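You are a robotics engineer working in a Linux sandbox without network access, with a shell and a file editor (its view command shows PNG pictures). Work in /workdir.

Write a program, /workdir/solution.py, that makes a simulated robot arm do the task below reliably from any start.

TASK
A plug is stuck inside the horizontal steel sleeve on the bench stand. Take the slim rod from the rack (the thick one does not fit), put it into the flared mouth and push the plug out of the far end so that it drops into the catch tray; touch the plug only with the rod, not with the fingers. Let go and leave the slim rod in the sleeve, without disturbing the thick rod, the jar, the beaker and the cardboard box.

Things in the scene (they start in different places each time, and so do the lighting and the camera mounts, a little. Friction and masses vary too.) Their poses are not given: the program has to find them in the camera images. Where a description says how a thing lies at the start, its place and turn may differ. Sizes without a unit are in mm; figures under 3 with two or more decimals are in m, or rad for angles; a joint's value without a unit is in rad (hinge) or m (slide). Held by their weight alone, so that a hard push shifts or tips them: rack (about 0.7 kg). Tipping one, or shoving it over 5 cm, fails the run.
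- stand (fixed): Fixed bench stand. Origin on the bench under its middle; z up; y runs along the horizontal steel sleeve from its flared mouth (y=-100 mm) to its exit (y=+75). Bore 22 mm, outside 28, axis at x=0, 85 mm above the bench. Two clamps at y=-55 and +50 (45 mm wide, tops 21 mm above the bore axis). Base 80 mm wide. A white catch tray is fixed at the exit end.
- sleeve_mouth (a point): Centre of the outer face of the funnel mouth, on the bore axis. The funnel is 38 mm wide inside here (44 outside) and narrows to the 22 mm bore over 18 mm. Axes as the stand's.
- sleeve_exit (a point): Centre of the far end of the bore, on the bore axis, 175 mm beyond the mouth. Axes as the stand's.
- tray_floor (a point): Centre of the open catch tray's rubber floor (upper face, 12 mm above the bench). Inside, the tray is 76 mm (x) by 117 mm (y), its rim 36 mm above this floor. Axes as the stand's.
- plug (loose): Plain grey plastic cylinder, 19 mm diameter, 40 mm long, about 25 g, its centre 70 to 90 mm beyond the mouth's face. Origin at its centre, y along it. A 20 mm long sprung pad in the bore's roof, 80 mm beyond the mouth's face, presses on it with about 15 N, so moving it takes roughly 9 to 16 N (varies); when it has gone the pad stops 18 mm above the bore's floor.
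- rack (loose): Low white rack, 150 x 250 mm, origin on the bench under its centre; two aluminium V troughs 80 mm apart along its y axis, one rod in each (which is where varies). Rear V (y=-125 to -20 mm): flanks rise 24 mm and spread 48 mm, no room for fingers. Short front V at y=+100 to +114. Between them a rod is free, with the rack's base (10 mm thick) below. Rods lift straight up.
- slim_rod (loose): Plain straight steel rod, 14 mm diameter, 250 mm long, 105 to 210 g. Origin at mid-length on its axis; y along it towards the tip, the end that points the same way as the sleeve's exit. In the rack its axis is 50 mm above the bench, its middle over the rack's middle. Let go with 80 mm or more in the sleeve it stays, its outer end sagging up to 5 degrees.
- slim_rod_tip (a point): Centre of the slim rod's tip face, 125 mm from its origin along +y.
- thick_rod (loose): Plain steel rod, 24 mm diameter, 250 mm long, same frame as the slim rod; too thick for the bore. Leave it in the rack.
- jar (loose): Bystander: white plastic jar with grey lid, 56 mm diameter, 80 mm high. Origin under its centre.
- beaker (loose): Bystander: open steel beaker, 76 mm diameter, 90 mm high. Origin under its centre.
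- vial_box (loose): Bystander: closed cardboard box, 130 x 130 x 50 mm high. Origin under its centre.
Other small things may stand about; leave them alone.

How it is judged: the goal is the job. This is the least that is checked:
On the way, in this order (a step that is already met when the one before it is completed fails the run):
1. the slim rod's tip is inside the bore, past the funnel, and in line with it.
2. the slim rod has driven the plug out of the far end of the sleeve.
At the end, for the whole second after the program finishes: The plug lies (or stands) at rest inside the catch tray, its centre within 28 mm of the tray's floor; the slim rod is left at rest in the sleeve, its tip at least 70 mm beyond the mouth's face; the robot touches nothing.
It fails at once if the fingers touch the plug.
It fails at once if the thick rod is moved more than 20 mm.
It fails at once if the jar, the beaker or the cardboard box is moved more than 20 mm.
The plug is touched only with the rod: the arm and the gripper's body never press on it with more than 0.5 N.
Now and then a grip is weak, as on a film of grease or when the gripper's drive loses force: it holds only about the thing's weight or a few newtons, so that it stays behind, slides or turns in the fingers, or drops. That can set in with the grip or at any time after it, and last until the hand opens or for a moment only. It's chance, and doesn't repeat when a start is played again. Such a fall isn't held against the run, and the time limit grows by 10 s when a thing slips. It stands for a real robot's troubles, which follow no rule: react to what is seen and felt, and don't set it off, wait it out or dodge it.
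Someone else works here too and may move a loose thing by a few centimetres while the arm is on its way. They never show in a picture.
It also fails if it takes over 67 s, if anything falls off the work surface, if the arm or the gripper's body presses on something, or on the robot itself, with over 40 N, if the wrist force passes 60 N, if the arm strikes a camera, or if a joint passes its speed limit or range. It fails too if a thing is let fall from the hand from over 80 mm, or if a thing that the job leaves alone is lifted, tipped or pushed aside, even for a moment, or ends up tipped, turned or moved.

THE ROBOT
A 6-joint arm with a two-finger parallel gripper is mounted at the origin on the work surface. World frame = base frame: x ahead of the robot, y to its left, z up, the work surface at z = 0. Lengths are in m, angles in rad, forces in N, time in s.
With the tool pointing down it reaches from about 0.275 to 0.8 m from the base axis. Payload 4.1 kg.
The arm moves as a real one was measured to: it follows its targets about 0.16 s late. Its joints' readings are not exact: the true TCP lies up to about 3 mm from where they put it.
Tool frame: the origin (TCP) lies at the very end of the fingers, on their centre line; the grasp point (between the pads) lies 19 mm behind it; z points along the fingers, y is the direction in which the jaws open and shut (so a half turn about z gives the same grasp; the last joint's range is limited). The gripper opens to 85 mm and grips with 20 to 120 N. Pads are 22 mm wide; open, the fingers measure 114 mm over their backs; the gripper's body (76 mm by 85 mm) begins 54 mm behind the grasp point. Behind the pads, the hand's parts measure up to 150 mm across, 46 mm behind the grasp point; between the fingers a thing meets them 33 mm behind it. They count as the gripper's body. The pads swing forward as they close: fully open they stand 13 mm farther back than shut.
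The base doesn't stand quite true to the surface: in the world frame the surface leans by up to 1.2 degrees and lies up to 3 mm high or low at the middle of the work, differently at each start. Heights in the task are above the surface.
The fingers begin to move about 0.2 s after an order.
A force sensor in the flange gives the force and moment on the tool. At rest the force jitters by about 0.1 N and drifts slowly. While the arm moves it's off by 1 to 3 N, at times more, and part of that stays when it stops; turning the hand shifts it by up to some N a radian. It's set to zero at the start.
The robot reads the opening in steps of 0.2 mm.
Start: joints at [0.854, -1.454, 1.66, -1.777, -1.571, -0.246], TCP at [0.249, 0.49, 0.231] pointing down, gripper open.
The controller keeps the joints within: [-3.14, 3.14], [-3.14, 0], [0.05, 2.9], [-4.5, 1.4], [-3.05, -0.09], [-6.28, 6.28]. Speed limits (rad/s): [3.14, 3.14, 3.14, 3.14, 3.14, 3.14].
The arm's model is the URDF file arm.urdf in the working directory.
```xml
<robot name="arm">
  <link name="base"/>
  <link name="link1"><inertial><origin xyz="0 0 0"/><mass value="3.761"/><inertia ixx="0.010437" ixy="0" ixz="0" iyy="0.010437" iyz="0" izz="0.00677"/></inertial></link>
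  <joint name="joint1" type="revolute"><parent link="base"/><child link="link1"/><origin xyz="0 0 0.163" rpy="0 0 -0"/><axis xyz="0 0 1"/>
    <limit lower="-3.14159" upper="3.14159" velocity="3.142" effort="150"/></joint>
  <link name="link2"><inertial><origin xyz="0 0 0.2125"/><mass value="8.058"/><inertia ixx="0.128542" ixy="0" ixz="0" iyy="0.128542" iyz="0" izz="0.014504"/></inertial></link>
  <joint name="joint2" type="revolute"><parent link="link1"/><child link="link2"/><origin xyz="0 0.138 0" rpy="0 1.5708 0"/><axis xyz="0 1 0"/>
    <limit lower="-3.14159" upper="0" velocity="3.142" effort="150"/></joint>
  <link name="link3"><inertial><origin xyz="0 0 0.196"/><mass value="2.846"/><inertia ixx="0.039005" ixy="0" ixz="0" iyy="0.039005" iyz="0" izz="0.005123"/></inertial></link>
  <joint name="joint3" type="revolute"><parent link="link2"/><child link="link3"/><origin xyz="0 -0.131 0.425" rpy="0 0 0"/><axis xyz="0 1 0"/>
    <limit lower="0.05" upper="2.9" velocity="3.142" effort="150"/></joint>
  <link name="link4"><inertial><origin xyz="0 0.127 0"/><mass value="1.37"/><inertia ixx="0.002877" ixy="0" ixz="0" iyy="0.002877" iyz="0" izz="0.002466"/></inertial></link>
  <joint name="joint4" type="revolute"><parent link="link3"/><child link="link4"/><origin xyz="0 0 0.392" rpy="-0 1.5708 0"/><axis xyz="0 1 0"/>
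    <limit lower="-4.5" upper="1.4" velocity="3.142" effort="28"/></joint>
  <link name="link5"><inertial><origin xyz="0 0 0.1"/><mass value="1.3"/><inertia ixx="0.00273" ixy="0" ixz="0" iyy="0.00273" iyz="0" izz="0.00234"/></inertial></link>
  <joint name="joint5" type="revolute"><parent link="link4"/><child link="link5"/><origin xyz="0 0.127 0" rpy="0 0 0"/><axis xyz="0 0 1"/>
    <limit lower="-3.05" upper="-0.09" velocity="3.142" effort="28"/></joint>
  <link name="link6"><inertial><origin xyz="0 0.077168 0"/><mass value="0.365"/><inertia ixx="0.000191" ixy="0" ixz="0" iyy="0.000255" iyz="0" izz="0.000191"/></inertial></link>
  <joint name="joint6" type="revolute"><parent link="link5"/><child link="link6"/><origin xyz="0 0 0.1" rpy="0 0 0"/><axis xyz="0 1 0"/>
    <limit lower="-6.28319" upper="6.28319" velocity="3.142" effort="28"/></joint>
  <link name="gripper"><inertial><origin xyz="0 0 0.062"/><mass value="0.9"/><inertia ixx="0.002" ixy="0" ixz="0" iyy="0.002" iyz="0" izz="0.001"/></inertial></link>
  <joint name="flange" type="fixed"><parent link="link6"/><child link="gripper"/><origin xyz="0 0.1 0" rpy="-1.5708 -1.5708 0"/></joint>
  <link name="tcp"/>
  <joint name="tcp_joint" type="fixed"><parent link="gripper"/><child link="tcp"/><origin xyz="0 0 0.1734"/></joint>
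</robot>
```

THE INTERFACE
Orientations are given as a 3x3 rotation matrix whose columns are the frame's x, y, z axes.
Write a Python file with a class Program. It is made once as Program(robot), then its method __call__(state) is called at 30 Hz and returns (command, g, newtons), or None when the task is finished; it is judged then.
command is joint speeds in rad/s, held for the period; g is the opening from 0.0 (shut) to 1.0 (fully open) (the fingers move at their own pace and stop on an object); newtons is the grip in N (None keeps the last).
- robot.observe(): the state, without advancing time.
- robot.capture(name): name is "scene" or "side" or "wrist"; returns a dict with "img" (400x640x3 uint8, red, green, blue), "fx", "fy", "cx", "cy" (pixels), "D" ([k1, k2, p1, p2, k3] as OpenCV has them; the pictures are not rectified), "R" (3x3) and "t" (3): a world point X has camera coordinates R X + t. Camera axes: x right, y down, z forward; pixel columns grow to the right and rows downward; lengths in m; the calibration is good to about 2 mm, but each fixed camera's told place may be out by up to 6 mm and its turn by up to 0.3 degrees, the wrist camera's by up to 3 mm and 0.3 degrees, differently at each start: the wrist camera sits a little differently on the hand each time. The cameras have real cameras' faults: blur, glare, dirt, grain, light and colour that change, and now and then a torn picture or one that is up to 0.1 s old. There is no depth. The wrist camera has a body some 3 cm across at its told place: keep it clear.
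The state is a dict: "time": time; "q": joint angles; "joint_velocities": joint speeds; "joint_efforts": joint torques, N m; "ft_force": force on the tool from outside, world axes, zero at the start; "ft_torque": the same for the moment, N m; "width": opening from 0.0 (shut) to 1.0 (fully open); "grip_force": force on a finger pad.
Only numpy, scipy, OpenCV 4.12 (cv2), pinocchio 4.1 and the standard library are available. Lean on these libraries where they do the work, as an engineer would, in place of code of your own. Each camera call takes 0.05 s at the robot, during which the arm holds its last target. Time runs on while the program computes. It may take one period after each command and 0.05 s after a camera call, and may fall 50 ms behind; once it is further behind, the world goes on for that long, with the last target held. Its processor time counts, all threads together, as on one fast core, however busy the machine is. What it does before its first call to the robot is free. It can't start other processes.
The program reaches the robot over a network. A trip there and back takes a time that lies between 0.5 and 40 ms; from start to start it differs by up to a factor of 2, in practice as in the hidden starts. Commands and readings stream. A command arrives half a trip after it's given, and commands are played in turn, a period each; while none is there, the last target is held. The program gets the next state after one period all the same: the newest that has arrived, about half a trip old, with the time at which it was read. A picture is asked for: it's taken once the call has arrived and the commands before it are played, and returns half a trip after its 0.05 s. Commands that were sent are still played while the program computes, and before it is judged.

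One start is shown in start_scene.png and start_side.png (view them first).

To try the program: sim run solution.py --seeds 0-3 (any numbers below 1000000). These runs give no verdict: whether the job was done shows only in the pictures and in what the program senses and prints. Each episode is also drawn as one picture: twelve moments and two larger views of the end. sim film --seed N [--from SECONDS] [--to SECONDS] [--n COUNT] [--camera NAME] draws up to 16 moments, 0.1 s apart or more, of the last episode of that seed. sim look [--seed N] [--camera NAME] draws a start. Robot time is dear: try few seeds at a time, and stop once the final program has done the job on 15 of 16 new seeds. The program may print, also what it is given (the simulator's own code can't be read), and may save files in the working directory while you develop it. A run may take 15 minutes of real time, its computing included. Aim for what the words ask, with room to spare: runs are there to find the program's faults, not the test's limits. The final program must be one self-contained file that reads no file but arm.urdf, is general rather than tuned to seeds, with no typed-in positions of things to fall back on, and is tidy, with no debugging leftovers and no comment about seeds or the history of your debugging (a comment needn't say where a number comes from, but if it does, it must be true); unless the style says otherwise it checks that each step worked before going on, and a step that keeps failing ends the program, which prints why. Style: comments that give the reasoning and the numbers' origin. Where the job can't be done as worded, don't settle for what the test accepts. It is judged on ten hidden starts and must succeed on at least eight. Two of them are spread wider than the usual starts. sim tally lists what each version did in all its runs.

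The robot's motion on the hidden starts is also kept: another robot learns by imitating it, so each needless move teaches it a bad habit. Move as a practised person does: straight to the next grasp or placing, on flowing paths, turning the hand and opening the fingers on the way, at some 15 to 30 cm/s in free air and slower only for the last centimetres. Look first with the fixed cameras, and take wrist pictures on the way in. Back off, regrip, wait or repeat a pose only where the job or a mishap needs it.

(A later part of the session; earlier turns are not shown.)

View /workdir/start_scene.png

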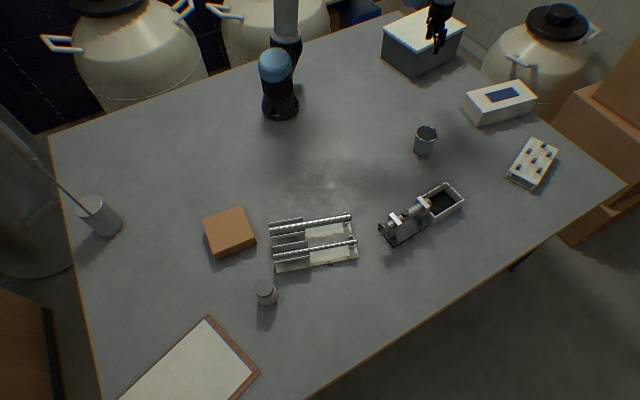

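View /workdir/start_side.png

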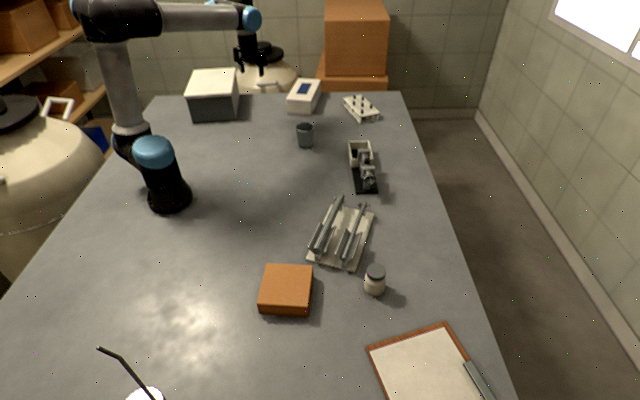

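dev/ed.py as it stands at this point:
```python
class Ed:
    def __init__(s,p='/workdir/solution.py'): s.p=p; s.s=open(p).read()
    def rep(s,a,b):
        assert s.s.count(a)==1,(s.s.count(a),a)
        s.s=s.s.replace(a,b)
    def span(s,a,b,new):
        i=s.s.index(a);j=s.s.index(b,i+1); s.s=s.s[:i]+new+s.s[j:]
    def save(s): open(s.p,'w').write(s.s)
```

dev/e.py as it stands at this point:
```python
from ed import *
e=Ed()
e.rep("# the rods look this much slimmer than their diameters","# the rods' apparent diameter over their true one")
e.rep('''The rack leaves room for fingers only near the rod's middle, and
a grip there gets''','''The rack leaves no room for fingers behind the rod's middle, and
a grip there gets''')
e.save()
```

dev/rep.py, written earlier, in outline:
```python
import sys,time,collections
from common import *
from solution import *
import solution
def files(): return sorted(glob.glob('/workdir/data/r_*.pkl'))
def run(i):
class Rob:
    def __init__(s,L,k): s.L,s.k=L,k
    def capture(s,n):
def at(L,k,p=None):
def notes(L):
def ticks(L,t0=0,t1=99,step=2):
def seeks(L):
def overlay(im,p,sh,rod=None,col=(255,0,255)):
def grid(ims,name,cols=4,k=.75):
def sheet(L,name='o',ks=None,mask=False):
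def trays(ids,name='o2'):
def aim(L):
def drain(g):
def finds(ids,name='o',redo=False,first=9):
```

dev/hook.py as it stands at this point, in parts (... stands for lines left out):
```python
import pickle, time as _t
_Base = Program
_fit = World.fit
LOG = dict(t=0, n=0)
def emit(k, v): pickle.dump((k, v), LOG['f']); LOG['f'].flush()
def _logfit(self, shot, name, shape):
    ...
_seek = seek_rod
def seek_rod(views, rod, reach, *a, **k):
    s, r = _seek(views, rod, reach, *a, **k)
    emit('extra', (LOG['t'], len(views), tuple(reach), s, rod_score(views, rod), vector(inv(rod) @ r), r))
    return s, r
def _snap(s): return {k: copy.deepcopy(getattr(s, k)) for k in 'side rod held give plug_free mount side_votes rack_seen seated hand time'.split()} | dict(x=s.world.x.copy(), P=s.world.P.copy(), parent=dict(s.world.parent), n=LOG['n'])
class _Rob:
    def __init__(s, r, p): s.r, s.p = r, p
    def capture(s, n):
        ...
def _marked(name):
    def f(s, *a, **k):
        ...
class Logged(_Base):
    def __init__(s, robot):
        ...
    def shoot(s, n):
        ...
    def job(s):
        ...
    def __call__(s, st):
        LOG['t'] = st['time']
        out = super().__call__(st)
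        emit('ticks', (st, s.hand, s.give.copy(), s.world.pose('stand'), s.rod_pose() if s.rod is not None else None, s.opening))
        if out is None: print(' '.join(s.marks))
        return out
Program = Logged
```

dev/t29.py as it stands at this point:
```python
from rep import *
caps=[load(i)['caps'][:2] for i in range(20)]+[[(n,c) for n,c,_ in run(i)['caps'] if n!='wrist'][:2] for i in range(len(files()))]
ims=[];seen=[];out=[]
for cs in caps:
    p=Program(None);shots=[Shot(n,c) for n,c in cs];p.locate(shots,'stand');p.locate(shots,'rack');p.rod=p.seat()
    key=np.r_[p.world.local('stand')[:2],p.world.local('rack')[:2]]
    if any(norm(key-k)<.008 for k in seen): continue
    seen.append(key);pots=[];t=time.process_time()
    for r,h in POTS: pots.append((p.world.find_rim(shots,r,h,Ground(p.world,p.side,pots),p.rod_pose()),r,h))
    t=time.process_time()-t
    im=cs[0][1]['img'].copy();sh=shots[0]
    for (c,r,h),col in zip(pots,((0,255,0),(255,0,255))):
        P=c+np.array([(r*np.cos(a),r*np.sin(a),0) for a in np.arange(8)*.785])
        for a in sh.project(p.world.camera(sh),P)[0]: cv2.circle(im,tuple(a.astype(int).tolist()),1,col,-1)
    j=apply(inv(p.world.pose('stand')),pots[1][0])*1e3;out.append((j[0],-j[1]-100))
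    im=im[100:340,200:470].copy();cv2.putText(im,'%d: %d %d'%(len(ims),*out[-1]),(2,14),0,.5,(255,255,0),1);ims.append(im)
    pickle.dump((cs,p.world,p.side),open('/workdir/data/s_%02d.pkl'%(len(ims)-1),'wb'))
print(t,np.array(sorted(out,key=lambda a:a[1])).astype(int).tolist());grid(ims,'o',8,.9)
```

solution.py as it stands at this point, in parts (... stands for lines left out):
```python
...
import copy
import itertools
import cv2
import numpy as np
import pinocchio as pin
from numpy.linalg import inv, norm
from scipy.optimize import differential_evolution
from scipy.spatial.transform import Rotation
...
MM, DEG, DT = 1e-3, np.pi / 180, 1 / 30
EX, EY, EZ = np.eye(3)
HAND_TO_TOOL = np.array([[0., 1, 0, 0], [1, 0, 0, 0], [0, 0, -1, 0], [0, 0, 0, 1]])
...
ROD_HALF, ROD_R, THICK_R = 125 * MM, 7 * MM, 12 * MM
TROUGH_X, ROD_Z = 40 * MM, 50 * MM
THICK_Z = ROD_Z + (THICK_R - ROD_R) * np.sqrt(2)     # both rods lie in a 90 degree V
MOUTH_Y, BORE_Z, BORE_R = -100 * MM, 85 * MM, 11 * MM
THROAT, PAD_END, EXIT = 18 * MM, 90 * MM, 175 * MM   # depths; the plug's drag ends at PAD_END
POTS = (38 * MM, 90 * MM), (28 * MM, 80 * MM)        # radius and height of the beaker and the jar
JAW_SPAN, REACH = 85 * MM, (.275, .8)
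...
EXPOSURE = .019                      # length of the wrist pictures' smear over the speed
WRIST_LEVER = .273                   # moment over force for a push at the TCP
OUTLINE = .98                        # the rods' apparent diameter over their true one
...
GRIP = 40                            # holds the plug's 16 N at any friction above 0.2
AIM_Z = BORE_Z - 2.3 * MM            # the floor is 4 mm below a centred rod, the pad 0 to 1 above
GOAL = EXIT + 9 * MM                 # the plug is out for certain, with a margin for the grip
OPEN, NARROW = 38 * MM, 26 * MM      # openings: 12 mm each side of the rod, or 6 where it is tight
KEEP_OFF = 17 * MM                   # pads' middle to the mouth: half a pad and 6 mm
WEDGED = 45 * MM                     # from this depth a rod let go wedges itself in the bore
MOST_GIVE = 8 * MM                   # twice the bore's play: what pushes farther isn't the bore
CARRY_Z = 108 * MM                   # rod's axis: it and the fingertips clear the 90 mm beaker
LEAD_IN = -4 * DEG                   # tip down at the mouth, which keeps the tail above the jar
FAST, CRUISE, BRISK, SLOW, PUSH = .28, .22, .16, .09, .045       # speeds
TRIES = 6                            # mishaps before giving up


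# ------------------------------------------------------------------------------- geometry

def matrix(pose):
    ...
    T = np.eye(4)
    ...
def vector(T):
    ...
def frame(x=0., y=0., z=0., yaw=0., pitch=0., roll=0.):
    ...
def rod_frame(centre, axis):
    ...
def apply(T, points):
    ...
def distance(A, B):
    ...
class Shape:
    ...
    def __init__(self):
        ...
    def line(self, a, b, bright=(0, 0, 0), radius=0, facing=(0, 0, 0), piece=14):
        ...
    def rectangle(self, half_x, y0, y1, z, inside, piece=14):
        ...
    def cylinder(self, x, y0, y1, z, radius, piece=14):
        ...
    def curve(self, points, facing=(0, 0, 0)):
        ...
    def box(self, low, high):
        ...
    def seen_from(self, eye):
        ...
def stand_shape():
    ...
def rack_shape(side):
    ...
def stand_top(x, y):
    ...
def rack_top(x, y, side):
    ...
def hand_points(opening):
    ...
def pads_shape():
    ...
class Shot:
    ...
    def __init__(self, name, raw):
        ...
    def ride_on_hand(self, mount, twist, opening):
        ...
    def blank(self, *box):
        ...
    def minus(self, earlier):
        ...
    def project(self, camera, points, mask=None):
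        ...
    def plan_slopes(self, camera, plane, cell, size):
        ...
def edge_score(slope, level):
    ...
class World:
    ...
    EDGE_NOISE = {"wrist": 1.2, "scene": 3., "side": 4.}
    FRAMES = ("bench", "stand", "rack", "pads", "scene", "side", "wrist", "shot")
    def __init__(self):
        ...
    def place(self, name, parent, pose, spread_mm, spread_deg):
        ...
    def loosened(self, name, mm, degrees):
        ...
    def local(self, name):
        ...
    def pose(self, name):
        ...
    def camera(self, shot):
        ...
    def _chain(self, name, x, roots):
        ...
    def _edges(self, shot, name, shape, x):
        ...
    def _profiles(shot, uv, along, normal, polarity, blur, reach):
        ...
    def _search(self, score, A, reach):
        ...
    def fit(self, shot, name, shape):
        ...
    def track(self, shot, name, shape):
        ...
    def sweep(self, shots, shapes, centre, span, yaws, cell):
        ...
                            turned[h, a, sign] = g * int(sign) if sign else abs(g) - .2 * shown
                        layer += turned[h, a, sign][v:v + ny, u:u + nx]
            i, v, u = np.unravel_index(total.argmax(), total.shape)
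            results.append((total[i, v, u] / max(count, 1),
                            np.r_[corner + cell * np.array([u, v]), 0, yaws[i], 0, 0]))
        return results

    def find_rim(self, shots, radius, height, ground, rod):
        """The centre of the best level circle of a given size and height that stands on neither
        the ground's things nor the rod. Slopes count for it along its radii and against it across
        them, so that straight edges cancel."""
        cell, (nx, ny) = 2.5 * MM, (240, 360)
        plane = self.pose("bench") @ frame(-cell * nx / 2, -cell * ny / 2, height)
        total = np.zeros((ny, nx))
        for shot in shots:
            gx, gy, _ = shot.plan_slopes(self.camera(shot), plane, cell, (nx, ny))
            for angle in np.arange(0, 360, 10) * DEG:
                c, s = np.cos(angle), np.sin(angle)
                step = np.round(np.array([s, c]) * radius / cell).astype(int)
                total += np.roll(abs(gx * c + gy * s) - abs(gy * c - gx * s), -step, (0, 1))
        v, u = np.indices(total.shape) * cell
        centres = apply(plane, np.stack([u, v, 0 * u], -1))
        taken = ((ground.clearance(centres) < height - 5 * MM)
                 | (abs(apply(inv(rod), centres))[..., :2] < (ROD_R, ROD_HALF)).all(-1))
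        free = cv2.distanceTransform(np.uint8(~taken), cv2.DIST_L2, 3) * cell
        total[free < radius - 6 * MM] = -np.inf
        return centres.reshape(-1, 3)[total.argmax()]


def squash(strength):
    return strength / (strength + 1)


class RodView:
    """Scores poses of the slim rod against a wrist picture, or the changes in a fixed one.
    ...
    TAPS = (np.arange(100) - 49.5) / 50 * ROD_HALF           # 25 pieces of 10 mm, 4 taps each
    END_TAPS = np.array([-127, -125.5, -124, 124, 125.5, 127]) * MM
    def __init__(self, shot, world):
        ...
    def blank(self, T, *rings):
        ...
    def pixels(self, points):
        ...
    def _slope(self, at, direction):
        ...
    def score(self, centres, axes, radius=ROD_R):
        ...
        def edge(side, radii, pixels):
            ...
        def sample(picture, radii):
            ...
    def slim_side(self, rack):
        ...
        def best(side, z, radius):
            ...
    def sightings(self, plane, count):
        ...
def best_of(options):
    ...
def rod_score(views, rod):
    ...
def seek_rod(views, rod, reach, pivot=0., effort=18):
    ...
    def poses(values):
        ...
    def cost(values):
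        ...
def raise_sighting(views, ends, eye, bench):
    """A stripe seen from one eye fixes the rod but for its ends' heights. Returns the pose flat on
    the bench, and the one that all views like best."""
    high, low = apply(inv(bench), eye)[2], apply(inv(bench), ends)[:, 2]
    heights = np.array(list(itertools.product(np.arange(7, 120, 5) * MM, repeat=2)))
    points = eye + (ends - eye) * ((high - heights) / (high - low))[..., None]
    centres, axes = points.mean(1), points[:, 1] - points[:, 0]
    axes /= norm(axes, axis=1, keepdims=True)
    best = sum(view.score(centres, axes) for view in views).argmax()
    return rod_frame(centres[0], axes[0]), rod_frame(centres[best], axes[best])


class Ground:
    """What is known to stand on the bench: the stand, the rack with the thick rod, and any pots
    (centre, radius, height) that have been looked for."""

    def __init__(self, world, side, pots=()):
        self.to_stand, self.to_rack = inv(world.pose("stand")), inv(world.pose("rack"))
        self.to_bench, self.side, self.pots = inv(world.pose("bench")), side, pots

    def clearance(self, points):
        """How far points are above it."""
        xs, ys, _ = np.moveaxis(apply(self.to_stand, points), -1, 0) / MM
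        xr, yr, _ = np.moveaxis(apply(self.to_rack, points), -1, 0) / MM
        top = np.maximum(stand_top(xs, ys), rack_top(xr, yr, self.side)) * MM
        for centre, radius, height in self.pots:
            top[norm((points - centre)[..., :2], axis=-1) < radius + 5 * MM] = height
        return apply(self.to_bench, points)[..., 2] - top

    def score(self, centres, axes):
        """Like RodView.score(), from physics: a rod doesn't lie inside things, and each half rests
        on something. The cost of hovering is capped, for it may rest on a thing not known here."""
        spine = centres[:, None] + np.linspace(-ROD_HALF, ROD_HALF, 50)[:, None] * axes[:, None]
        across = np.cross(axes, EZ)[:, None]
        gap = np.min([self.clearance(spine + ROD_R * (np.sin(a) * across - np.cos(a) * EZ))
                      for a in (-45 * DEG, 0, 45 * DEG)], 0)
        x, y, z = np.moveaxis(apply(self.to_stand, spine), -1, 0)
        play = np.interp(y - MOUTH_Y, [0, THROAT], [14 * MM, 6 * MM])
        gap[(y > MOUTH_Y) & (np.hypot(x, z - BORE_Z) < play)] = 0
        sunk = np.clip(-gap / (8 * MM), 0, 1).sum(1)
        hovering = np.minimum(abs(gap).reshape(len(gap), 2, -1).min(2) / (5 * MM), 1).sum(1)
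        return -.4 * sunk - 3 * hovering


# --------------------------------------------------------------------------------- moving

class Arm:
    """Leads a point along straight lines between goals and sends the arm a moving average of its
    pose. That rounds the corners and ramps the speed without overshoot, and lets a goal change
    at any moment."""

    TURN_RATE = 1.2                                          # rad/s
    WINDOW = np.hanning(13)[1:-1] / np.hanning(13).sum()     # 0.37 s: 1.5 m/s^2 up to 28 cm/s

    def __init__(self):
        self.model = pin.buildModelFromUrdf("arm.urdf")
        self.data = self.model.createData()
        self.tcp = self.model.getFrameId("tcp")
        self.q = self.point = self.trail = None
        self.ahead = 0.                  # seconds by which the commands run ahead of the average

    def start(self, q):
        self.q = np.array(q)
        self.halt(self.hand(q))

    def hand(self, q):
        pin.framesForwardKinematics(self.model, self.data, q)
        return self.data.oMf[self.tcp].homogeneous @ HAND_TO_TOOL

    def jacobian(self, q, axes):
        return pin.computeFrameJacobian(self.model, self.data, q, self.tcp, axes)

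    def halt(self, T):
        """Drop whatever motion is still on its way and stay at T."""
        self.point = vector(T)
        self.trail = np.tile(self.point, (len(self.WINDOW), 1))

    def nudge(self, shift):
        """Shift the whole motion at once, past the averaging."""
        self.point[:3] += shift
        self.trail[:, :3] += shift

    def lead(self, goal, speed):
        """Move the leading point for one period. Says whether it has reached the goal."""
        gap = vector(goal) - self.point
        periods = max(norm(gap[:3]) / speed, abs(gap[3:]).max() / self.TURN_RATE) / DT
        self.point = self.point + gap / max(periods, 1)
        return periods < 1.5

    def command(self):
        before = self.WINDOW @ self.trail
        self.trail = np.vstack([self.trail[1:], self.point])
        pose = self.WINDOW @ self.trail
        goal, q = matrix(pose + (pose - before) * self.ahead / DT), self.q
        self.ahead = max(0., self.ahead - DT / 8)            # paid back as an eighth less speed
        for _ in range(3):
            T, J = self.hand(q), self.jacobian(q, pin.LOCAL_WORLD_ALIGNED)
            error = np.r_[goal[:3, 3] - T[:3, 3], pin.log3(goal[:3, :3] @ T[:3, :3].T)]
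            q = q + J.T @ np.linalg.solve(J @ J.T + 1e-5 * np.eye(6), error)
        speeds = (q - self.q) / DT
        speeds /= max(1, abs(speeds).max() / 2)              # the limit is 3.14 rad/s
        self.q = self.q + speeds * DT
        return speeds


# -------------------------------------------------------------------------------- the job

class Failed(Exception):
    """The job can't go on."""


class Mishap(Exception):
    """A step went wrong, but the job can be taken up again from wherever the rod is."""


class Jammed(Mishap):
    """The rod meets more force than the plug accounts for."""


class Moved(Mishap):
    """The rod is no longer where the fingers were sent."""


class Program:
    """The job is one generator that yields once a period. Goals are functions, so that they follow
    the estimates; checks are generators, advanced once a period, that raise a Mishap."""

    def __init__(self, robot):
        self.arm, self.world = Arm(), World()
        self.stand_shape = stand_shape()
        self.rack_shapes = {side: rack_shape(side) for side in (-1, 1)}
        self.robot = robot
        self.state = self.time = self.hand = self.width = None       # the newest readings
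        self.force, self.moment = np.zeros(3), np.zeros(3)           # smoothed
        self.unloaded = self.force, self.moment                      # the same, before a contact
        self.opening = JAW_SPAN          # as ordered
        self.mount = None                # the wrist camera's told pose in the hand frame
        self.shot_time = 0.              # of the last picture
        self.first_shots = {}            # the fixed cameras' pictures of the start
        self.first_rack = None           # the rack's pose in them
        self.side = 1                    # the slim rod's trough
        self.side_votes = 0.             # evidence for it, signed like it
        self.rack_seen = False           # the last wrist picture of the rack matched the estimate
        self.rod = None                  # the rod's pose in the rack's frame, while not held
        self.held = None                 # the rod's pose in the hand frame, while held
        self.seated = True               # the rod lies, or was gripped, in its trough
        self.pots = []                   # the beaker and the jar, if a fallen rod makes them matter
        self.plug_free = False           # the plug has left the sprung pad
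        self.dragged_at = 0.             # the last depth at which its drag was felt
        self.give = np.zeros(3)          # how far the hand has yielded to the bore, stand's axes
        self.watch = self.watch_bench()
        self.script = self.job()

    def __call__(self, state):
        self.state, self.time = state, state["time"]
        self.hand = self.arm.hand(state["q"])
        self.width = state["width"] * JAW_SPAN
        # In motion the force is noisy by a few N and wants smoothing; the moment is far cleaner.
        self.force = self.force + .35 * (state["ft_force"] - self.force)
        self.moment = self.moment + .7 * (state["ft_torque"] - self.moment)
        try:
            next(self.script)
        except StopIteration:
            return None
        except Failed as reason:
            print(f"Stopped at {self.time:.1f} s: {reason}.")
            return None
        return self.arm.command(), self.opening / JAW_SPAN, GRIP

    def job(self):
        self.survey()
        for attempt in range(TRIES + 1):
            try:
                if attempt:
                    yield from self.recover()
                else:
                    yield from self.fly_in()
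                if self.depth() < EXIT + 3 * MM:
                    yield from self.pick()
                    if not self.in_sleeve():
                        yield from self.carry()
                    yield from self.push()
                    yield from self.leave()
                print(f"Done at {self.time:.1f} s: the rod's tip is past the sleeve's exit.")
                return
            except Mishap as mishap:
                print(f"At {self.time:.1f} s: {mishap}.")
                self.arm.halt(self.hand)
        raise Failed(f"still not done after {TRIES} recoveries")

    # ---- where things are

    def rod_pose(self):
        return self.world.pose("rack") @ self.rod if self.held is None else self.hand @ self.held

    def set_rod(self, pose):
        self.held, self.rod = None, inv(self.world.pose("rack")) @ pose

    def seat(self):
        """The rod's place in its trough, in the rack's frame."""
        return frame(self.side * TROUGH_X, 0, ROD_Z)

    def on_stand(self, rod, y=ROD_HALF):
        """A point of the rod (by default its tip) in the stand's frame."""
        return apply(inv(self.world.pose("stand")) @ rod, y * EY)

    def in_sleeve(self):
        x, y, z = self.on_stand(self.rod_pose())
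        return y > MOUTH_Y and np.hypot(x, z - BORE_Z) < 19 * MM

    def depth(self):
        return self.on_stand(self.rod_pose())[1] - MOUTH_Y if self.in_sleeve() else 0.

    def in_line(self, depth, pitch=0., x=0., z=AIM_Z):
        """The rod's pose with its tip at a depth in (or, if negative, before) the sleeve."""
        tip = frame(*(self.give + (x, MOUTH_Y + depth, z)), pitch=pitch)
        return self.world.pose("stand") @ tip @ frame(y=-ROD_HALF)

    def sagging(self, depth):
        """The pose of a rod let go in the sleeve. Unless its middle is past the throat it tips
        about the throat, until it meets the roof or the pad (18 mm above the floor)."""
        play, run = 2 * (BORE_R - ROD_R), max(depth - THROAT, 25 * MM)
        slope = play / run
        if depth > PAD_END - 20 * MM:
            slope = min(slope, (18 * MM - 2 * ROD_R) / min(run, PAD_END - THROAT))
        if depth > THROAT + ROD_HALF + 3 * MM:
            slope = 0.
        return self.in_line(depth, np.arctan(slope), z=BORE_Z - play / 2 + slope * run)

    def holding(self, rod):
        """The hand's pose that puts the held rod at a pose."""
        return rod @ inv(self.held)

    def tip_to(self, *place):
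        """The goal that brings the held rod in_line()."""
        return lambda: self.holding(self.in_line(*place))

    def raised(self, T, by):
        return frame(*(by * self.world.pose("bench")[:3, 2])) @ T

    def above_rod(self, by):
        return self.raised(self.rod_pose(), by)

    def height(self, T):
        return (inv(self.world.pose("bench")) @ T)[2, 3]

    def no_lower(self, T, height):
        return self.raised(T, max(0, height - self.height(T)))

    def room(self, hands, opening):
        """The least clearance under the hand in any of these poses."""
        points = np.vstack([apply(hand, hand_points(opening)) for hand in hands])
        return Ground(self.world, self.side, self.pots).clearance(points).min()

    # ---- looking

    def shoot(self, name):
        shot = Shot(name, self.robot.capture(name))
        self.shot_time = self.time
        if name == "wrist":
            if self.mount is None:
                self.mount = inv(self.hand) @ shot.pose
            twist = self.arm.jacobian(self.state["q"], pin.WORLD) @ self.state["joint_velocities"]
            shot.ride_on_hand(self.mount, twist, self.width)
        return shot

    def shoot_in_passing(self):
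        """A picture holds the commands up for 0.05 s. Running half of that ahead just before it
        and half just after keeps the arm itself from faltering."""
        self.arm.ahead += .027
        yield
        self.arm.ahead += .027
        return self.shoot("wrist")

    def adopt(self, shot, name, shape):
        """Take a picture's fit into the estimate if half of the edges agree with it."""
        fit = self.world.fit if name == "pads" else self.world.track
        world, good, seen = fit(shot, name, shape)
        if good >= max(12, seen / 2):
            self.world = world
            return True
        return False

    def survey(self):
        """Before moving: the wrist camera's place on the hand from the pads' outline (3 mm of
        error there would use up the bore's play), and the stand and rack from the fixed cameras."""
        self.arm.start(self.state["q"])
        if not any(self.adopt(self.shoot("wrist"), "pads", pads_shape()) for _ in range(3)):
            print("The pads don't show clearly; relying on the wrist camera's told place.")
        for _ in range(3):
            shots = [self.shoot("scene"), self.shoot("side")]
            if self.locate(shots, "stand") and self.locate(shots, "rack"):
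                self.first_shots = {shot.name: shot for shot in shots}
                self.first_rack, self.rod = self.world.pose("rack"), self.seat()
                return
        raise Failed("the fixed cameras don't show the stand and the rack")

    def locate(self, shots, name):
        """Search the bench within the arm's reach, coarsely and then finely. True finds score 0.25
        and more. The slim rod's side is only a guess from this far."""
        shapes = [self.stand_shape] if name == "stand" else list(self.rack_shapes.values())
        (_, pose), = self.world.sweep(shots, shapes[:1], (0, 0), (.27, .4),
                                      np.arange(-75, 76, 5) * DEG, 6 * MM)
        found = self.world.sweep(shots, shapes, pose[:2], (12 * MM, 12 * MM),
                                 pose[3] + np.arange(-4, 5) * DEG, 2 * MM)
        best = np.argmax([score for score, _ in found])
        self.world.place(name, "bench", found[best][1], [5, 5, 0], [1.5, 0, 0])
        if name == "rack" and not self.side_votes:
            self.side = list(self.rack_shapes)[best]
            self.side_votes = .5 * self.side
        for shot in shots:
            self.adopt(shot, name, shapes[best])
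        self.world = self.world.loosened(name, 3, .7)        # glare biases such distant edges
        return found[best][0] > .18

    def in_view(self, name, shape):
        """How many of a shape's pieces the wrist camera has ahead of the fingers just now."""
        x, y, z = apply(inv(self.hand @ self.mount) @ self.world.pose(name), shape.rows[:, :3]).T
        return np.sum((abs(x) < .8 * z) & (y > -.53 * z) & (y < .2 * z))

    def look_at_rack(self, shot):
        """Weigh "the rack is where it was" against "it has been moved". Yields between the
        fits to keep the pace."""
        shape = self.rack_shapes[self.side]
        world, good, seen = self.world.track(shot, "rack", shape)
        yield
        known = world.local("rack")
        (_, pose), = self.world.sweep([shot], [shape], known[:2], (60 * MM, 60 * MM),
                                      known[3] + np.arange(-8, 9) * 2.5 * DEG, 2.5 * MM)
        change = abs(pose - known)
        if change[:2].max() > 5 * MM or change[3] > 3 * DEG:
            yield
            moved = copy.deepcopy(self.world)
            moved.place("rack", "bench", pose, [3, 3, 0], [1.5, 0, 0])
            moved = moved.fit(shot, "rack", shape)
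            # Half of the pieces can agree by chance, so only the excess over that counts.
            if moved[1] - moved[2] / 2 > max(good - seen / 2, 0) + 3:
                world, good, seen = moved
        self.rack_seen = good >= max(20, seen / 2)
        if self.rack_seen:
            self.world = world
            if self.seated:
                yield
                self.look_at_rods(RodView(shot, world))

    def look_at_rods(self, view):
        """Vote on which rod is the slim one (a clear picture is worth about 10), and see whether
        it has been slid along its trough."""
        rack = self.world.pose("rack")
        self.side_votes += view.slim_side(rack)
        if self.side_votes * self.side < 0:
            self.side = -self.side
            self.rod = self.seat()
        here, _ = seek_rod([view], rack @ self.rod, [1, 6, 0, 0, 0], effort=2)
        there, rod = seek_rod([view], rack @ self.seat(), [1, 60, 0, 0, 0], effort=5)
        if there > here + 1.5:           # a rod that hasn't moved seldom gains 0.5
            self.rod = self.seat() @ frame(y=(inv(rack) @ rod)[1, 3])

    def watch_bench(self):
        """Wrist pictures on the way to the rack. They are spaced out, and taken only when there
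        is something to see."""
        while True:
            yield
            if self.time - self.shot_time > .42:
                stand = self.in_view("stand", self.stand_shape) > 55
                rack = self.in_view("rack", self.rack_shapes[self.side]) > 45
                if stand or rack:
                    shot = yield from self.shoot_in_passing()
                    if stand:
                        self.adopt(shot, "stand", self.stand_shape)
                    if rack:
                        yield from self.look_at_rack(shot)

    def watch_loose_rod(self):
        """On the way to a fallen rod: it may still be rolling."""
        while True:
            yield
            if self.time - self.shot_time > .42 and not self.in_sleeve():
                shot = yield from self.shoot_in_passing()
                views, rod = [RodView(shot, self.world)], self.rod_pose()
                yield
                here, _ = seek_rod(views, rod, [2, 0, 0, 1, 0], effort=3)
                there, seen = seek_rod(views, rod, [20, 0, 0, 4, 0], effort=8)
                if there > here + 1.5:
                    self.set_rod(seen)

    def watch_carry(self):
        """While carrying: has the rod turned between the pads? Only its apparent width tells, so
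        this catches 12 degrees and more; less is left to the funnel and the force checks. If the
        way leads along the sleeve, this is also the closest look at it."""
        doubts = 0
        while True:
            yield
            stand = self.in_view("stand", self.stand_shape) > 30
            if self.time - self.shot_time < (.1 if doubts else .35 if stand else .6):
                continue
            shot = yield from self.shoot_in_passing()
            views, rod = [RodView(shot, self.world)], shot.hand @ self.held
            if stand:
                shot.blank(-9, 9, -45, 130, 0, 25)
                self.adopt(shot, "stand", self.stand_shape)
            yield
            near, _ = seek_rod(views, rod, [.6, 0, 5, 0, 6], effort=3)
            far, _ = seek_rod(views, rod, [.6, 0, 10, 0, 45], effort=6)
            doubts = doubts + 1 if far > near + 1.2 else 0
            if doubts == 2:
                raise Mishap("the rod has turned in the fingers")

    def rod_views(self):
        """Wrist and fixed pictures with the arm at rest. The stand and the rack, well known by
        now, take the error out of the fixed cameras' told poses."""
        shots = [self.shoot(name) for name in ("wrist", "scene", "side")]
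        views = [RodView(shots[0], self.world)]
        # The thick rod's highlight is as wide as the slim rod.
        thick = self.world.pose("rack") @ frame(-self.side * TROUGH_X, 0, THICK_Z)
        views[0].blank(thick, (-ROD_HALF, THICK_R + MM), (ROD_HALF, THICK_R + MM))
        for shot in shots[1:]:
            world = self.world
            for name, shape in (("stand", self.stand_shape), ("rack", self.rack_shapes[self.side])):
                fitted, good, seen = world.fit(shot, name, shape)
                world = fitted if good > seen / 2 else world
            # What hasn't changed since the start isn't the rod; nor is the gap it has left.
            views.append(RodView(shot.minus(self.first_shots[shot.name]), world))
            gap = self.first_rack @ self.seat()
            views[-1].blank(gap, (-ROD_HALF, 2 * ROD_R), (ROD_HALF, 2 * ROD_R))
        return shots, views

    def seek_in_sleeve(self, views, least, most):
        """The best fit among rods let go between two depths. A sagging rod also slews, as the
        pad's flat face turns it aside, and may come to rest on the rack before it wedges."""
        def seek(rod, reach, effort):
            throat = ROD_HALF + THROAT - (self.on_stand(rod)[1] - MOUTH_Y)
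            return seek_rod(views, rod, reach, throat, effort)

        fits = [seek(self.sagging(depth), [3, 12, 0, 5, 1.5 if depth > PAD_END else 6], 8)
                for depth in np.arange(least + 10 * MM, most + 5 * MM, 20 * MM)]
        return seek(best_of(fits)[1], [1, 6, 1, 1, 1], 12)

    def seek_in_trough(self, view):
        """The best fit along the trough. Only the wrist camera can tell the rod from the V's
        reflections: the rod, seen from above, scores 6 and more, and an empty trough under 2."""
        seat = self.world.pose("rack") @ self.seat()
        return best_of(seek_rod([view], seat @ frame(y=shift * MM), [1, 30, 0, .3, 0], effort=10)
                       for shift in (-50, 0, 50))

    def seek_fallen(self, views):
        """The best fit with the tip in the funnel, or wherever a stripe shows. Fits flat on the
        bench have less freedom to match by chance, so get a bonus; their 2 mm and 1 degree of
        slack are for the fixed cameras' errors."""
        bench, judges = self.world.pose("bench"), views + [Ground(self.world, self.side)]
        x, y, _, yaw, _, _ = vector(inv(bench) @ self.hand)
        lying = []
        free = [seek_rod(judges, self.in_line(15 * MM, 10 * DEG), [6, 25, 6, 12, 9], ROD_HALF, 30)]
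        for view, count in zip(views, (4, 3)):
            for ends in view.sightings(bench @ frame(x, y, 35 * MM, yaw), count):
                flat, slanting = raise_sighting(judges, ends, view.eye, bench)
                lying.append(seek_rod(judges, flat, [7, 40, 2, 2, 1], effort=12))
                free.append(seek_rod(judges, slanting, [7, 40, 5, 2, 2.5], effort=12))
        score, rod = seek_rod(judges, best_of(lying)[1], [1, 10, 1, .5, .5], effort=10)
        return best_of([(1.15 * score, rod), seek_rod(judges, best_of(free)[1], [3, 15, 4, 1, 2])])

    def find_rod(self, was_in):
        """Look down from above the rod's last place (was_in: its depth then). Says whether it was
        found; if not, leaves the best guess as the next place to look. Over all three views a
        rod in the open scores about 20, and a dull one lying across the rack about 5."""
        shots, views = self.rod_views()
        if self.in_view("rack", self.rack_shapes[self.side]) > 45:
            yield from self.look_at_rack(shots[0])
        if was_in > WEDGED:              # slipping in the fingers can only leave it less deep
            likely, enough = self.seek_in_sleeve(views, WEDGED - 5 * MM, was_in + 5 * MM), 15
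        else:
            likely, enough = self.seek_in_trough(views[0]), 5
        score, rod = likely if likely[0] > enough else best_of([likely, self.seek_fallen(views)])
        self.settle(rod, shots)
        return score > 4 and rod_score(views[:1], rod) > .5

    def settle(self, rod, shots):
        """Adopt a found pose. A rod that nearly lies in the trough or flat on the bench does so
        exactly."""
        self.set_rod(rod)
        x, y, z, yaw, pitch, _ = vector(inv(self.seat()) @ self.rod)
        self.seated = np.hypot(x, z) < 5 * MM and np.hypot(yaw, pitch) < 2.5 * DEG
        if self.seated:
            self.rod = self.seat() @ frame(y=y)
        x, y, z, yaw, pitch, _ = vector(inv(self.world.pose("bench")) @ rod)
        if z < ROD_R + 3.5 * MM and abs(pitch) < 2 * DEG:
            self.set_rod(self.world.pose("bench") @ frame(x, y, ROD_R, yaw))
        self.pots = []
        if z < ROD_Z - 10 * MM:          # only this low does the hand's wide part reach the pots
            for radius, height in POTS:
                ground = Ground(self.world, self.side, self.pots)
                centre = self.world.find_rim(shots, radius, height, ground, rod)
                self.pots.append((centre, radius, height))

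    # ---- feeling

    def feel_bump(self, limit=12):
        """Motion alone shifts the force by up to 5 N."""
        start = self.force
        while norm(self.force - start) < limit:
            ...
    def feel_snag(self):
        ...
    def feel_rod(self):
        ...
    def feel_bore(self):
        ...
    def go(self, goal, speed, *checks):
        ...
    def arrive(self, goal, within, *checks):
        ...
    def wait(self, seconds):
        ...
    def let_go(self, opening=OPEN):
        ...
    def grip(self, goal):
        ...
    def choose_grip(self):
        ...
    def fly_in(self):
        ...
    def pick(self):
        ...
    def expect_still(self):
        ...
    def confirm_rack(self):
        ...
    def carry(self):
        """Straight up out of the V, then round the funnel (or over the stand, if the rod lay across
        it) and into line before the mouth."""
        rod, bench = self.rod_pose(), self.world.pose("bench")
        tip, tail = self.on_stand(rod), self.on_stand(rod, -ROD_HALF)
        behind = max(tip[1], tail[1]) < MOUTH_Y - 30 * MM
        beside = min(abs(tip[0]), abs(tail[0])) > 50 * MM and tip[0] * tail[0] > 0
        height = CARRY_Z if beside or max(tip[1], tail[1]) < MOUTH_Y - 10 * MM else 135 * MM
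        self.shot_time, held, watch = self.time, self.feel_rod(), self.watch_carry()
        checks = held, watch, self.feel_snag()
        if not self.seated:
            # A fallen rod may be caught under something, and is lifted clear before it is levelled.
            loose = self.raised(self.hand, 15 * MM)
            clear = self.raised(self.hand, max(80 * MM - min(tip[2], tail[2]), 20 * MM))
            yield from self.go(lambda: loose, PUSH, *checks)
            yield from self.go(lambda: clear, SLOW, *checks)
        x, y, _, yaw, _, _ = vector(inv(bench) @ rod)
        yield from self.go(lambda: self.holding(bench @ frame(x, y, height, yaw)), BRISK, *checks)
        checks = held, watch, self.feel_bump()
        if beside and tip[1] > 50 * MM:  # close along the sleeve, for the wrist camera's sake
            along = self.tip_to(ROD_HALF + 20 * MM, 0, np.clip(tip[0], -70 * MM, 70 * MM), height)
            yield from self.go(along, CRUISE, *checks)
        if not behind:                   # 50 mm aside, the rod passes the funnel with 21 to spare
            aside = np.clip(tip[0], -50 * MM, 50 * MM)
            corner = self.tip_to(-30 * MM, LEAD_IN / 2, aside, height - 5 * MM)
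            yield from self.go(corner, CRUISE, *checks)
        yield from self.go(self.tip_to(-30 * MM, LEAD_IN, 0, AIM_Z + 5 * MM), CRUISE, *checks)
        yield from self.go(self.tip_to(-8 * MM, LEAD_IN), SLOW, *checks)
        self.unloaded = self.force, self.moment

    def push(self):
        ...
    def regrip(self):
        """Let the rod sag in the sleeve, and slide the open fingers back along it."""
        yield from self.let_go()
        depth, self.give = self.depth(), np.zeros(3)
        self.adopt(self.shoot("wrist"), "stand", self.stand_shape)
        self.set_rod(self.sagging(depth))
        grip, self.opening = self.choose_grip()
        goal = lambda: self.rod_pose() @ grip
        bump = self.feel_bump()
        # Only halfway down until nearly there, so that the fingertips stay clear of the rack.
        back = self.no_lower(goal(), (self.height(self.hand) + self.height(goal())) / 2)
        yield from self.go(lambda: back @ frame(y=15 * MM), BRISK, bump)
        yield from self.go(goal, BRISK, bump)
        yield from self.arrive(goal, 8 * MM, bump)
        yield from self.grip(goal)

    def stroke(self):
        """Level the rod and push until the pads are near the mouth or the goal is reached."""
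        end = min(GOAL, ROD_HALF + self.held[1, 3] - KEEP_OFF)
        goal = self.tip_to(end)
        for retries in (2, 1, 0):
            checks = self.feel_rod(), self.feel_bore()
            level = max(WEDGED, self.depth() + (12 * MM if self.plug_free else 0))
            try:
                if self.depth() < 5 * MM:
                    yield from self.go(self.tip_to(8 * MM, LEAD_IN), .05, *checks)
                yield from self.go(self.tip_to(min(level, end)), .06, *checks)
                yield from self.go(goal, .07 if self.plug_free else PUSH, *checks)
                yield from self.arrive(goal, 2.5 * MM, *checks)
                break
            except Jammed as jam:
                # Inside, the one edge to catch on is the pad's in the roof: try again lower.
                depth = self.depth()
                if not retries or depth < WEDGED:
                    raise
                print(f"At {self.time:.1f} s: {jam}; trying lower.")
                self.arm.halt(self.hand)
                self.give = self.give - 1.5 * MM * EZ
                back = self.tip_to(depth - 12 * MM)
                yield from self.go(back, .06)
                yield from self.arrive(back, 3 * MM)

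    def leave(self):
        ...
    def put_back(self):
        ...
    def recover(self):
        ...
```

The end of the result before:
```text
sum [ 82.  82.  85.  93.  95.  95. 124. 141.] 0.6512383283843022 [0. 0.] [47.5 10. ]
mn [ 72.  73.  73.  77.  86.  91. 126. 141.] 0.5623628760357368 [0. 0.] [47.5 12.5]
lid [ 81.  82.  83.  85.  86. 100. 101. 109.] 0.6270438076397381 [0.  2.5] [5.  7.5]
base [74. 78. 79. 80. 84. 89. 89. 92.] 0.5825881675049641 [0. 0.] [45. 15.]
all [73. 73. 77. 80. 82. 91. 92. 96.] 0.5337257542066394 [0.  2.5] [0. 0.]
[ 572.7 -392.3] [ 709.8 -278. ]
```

```bash
cd /workdir/dev; export OMP_NUM_THREADS=1 OPENBLAS_NUM_THREADS=1; cp ../solution.py v21.txt; cat > e.py <<'E'
from ed import *
e=Ed()
e.span("    def find_rim(self","def squash",'''    def find_pot(self, shots, radius, height, ground, rod):
        """The centre of the foot of the best upright round thing of a given size that stands on
        neither the ground's things nor the rod. It shows circles at its foot, its top and, if it
        has one, its lid's lower edge. Slopes count for a circle along its radii and against it
        across them, so that straight edges cancel."""
        cell, (nx, ny) = 3 * MM, (200, 300)
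        plane = self.pose("bench") @ frame(-cell * nx / 2, -cell * ny / 2)
        slopes = [shot.plan_slopes(self.camera(shot), plane @ frame(z=z), cell, (nx, ny))
                  for shot in shots for z in (0, .85 * height, height)]
        total = np.zeros((ny, nx))
        for angle in np.arange(0, 180, 12) * DEG:
            c, s = np.float32([np.cos(angle), np.sin(angle)])
            radial = sum(abs(gx * c + gy * s) - abs(gy * c - gx * s) for gx, gy, _ in slopes)
            step = np.round(np.array([s, c]) * radius / cell).astype(int)
            total += np.roll(radial, step, (0, 1)) + np.roll(radial, -step, (0, 1))
        v, u = np.indices(total.shape) * cell
        centres = apply(plane, np.stack([u, v, 0 * u], -1))
        taken = ((ground.clearance(centres) < -5 * MM)
                 | (abs(apply(inv(rod), centres))[..., :2] < (ROD_R, ROD_HALF)).all(-1))
        free = cv2.distanceTransform(np.uint8(~taken), cv2.DIST_L2, 3) * cell
        total[free < radius - 6 * MM] = -np.inf
        return centres.reshape(-1, 3)[total.argmax()]


''')
e.rep('''    """What is known to stand on the bench: the stand, the rack with the thick rod, and any pots
    (centre, radius, height) that have been looked for."""''','''    """What is known to stand on the bench: the stand, the rack with the thick rod, and the pots
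    (centre, radius, height). The box, at 50 mm, is lower than the hand goes outside the rack,
    unless the rod falls."""''')
e.rep("# the beaker and the jar, if a fallen rod makes them matter","# the beaker and the jar")
e.rep('''self.world.pose("rack"), self.seat()
                return
''','''self.world.pose("rack"), self.seat()
                self.locate_pots(shots)
                return
''')
e.rep("would use up the bore's play), and the stand and rack from the fixed cameras.","would use up the bore's play), and the things from the fixed cameras.")
e.rep('''    def in_view(self, name, shape):''','''    def locate_pots(self, shots):
        """The beaker first, as its rim would also pass for the smaller jar's."""
        self.pots = []
        for radius, height in POTS:
            ground = Ground(self.world, self.side, self.pots)
            centre = self.world.find_pot(shots, radius, height, ground, self.rod_pose())
            self.pots.append((centre, radius, height))

    def in_view(self, name, shape):''')
e.span('''        self.pots = []
        if z < ROD_Z - 10 * MM:''','''    # ---- feeling''','''        if z < ROD_Z - 10 * MM:          # this low, the hand's wide part is level with the pots
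            self.locate_pots(shots)

''')
e.rep('''LEAD_IN = -4 * DEG                   # tip down at the mouth, which keeps the tail above the jar
''','''LEAD_IN, STEEP = 4 * DEG, 10 * DEG   # tail up, to lift the rod, or the fingers too, over the jar
RISE = 3.5 * MM                      # from the rod's tip to the throat; leaves 2.8 to the roof
''')
e.span('''    def in_line(self, depth''','''    def sagging(self''','''    def pot_before_mouth(self, reach, aside):
        """Whether a pot comes within reach of the mouth and that near to the bore's axis. The
        extra 25 mm are for its having been moved since it was seen."""
        to_mouth = inv(self.world.pose("stand") @ frame(y=MOUTH_Y))
        for centre, radius, _ in self.pots:
            x, y, _ = apply(to_mouth, centre)
            if abs(x) < aside + radius + 25 * MM and 0 < -y < reach + radius + 25 * MM:
                return True
        return False

    def tilt(self, depth):
        """The rod's pitch on its way in. Level, its underside would be 4 mm lower than the jar's
        lid, and the fingertips 12 mm; so the tail stays as high as the bore's play allows. The
        fingers start 170 mm before the mouth and reach 25 mm to each side."""
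        most = STEEP if self.pot_before_mouth(170 * MM, 25 * MM) else LEAD_IN
        return -min(most, np.arctan2(RISE, depth - THROAT))

    def in_line(self, depth, pitch=None, x=0., z=AIM_Z):
        """The rod's pose with its tip at a depth in (or, if negative, before) the sleeve."""
        pitch = self.tilt(depth) if pitch is None else pitch
        tip = frame(*(self.give + (x, MOUTH_Y + depth, z)), pitch=pitch)
        return self.world.pose("stand") @ tip @ frame(y=-ROD_HALF)

''')
e.rep('''    def holding(self, rod):''','''    def resting(self, depth):
        """The poses that a rod let go in the sleeve may take: sagging, or with its tip on the
        bore's floor and its tail on the jar, 6 mm higher."""
        poses = [self.sagging(depth)]
        if self.pot_before_mouth(2 * ROD_HALF - depth, ROD_R):
            poses.append(self.in_line(depth, -1.5 * DEG, z=BORE_Z - BORE_R + ROD_R))
        return poses

    def holding(self, rod):''')
e.rep('''        fits = [seek(self.sagging(depth), [3, 12, 0, 5, 1.5 if depth > PAD_END else 6], 8)
                for depth in np.arange(least + 10 * MM, most + 5 * MM, 20 * MM)]
''','''        fits = [seek(rod, [3, 12, 0, 5, 1.5 if depth > PAD_END else 6], 8)
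                for depth in np.arange(least + 10 * MM, most + 5 * MM, 20 * MM)
                for rod in self.resting(depth)]
''')
e.rep("self.tip_to(-30 * MM, LEAD_IN / 2, aside","self.tip_to(-30 * MM, self.tilt(0) / 2, aside")
e.rep("self.tip_to(-30 * MM, LEAD_IN, 0, AIM_Z + 5 * MM)","self.tip_to(-30 * MM, self.tilt(0), 0, AIM_Z + 5 * MM)")
e.rep("self.tip_to(-8 * MM, LEAD_IN)","self.tip_to(-8 * MM)")
e.rep('''        self.set_rod(self.sagging(depth))
        grip, self.opening''','''        rod, *propped = self.resting(depth)
        if propped:                      # see which it is, once it has settled
            yield from self.wait(.35)
            _, views = self.rod_views()
            _, rod = best_of([(seek_rod(views, pose, [2, 0, 2, 2, .7], effort=8)[0], pose)
                              for pose in (rod, *propped)])
        self.set_rod(rod)
        grip, self.opening''')
e.span('''    def stroke(self):''','''            except Jammed as jam:''','''    def stroke(self):
        """Push until the pads are near the mouth or the goal is reached. The first leg lifts a
        sagging rod; the knots follow the tilt's curve to within 0.2 mm at the throat."""
        end = min(GOAL, ROD_HALF + self.held[1, 3] - KEEP_OFF)
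        knots = THROAT + np.array([20, 28, 38, 50, 72, 110]) * MM
        for retries in (2, 1, 0):
            checks = self.feel_rod(), self.feel_bore()
            first = min(end, max(8 * MM, self.depth() + (12 * MM if self.plug_free else 0)))
            try:
                yield from self.go(self.tip_to(first), .055, *checks)
                for depth in (*knots[(knots > first + 4 * MM) & (knots < end - 4 * MM)], end):
                    speed = .07 if self.plug_free else .06 if depth < WEDGED + 5 * MM else PUSH
                    yield from self.go(self.tip_to(depth), speed, *checks)
                yield from self.arrive(self.tip_to(end), 2.5 * MM, *checks)
                break
''')
e.save()
r=Ed('hook.py');r.rep("rack_seen seated hand time","rack_seen seated hand time pots");r.rep("if out is None: print(' '.join(s.marks))","if out is None: print(' '.join(s.marks), 'jar', (apply(inv(s.world.pose('stand')), s.pots[1][0])[:2] * 1e3 + [0, 100]).round())");r.save()
E
python3 e.py; awk 'length>100{print FNR": "$0}' ../solution.py; cat > t31.py <<'E'
from rep import *
ims=[]
for i in range(49):
    cs,w,side=pickle.load(open('/workdir/data/s_%02d.pkl'%i,'rb'));shots=[Shot(n,c) for n,c in cs]
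    p=Program(None);p.world,p.side=w,side;p.rod=p.seat();t=time.process_time();p.locate_pots(shots);t=time.process_time()-t
    im=cs[0][1]['img'].copy();sh=shots[0]
    for (c,r,h),col in zip(p.pots,((0,255,0),(255,0,255))):
        P=c+np.array([(r*np.cos(a),r*np.sin(a),h) for a in np.arange(8)*.785])
        for a in sh.project(p.world.camera(sh),P)[0]: cv2.circle(im,tuple(a.astype(int).tolist()),1,col,-1)
    g,o=p.choose_grip();ims.append(im[100:340,200:470].copy())
    print(i,'%.2f'%t,'tilt %.0f'%(p.tilt(0)/DEG),len(p.resting(.11)),(vector(g)*U)[[1,2,5]],o,end=' | ')
grid(ims,'o',10,.72)
E
python3 t31.py
```

View /workdir/pics/o.png

```text
0 0.17 tilt -4 1 [ -2. -15.   0.] 0.038 | 1 0.14 tilt -4 1 [ -2. -15.   0.] 0.038 | 2 0.14 tilt -4 1 [ -2. -15.   0.] 0.038 | 3 0.13 tilt -4 1 [ -2. -15.   0.] 0.038 | 4 0.13 tilt -4 1 [ -2. -15.   0.] 0.038 | 5 0.13 tilt -4 1 [ -2. -15.   0.] 0.038 | 6 0.14 tilt -4 1 [ -2. -15.   0.] 0.038 | 7 0.13 tilt -4 1 [ -2. -15.   0.] 0.038 | 8 0.13 tilt -4 1 [ -2. -15.   0.] 0.038 | 9 0.13 tilt -4 1 [ -2. -15.   0.] 0.038 | 10 0.14 tilt -4 1 [ -2. -15.   0.] 0.038 | 11 0.14 tilt -10 1 [ -2. -15.   0.] 0.038 | 12 0.13 tilt -4 1 [ -2. -15.   0.] 0.038 | 13 0.12 tilt -10 1 [ -2. -15.   0.] 0.038 | 14 0.13 tilt -4 1 [ -2. -15.   0.] 0.038 | 15 0.13 tilt -4 1 [ -2. -15.   0.] 0.038 | 16 0.14 tilt -4 1 [ -2. -15.   0.] 0.038 | 17 0.14 tilt -4 1 [ -2. -15.   0.] 0.038 | 18 0.13 tilt -4 1 [ -2. -15.   0.] 0.038 | 19 0.12 tilt -4 1 [ -2. -15.   0.] 0.038 | 20 0.12 tilt -10 1 [ -2. -15.   0.] 0.038 | 21 0.12 tilt -4 1 [ -2. -15.   0.] 0.038 | 22 0.12 tilt -4 1 [ -2. -15.   0.] 0.038 | 23 0.12 tilt -4 1 [ -2. -15.   0.] 0.038 | 24 0.12 tilt -4 1 [ -2. -15.   0.] 0.038 | 25 0.12 tilt -4 1 [ -2. -15.   0.] 0.038 | 26 0.10 tilt -4 1 [ -2. -15.   0.] 0.038 | 27 0.10 tilt -4 1 [ -2. -15.   0.] 0.038 | 28 0.09 tilt -4 1 [ -2. -15.   0.] 0.038 | 29 0.11 tilt -4 1 [ -2. -15.   0.] 0.038 | 30 0.09 tilt -4 1 [ -2. -15.   0.] 0.038 | 31 0.09 tilt -10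 2 [ -2. -15.   0.] 0.038 | 32 0.11 tilt -4 1 [ -2. -15.   0.] 0.038 | 33 0.12 tilt -4 1 [ -2. -15.   0.] 0.038 | 34 0.13 tilt -4 1 [ -2. -15.   0.] 0.038 | 35 0.14 tilt -4 1 [ -2. -15.   0.] 0.038 | 36 0.13 tilt -4 1 [ -2. -15.   0.] 0.038 | 37 0.12 tilt -4 1 [ -2. -15.   0.] 0.038 | 38 0.12 tilt -4 1 [ -2. -15.   0.] 0.038 | 39 0.11 tilt -4 1 [ -2. -15.   0.] 0.038 | 40 0.11 tilt -10 1 [ -2. -15.   0.] 0.038 | 41 0.12 tilt -10 2 [ -2. -15.   0.] 0.038 | 42 0.12 tilt -10 1 [ -2. -15.   0.] 0.038 | 43 0.11 tilt -4 1 [ -2. -15.   0.] 0.038 | 44 0.14 tilt -4 1 [ -2. -15.   0.] 0.038 | 45 0.14 tilt -4 1 [ -2. -15.   0.] 0.038 | 46 0.14 tilt -4 1 [ -2. -15.   0.] 0.038 | 47 0.12 tilt -4 1 [ -2. -15.   0.] 0.038 | 48 0.12 tilt -4 1 [ -2. -15.   0.] 0.038 |
```

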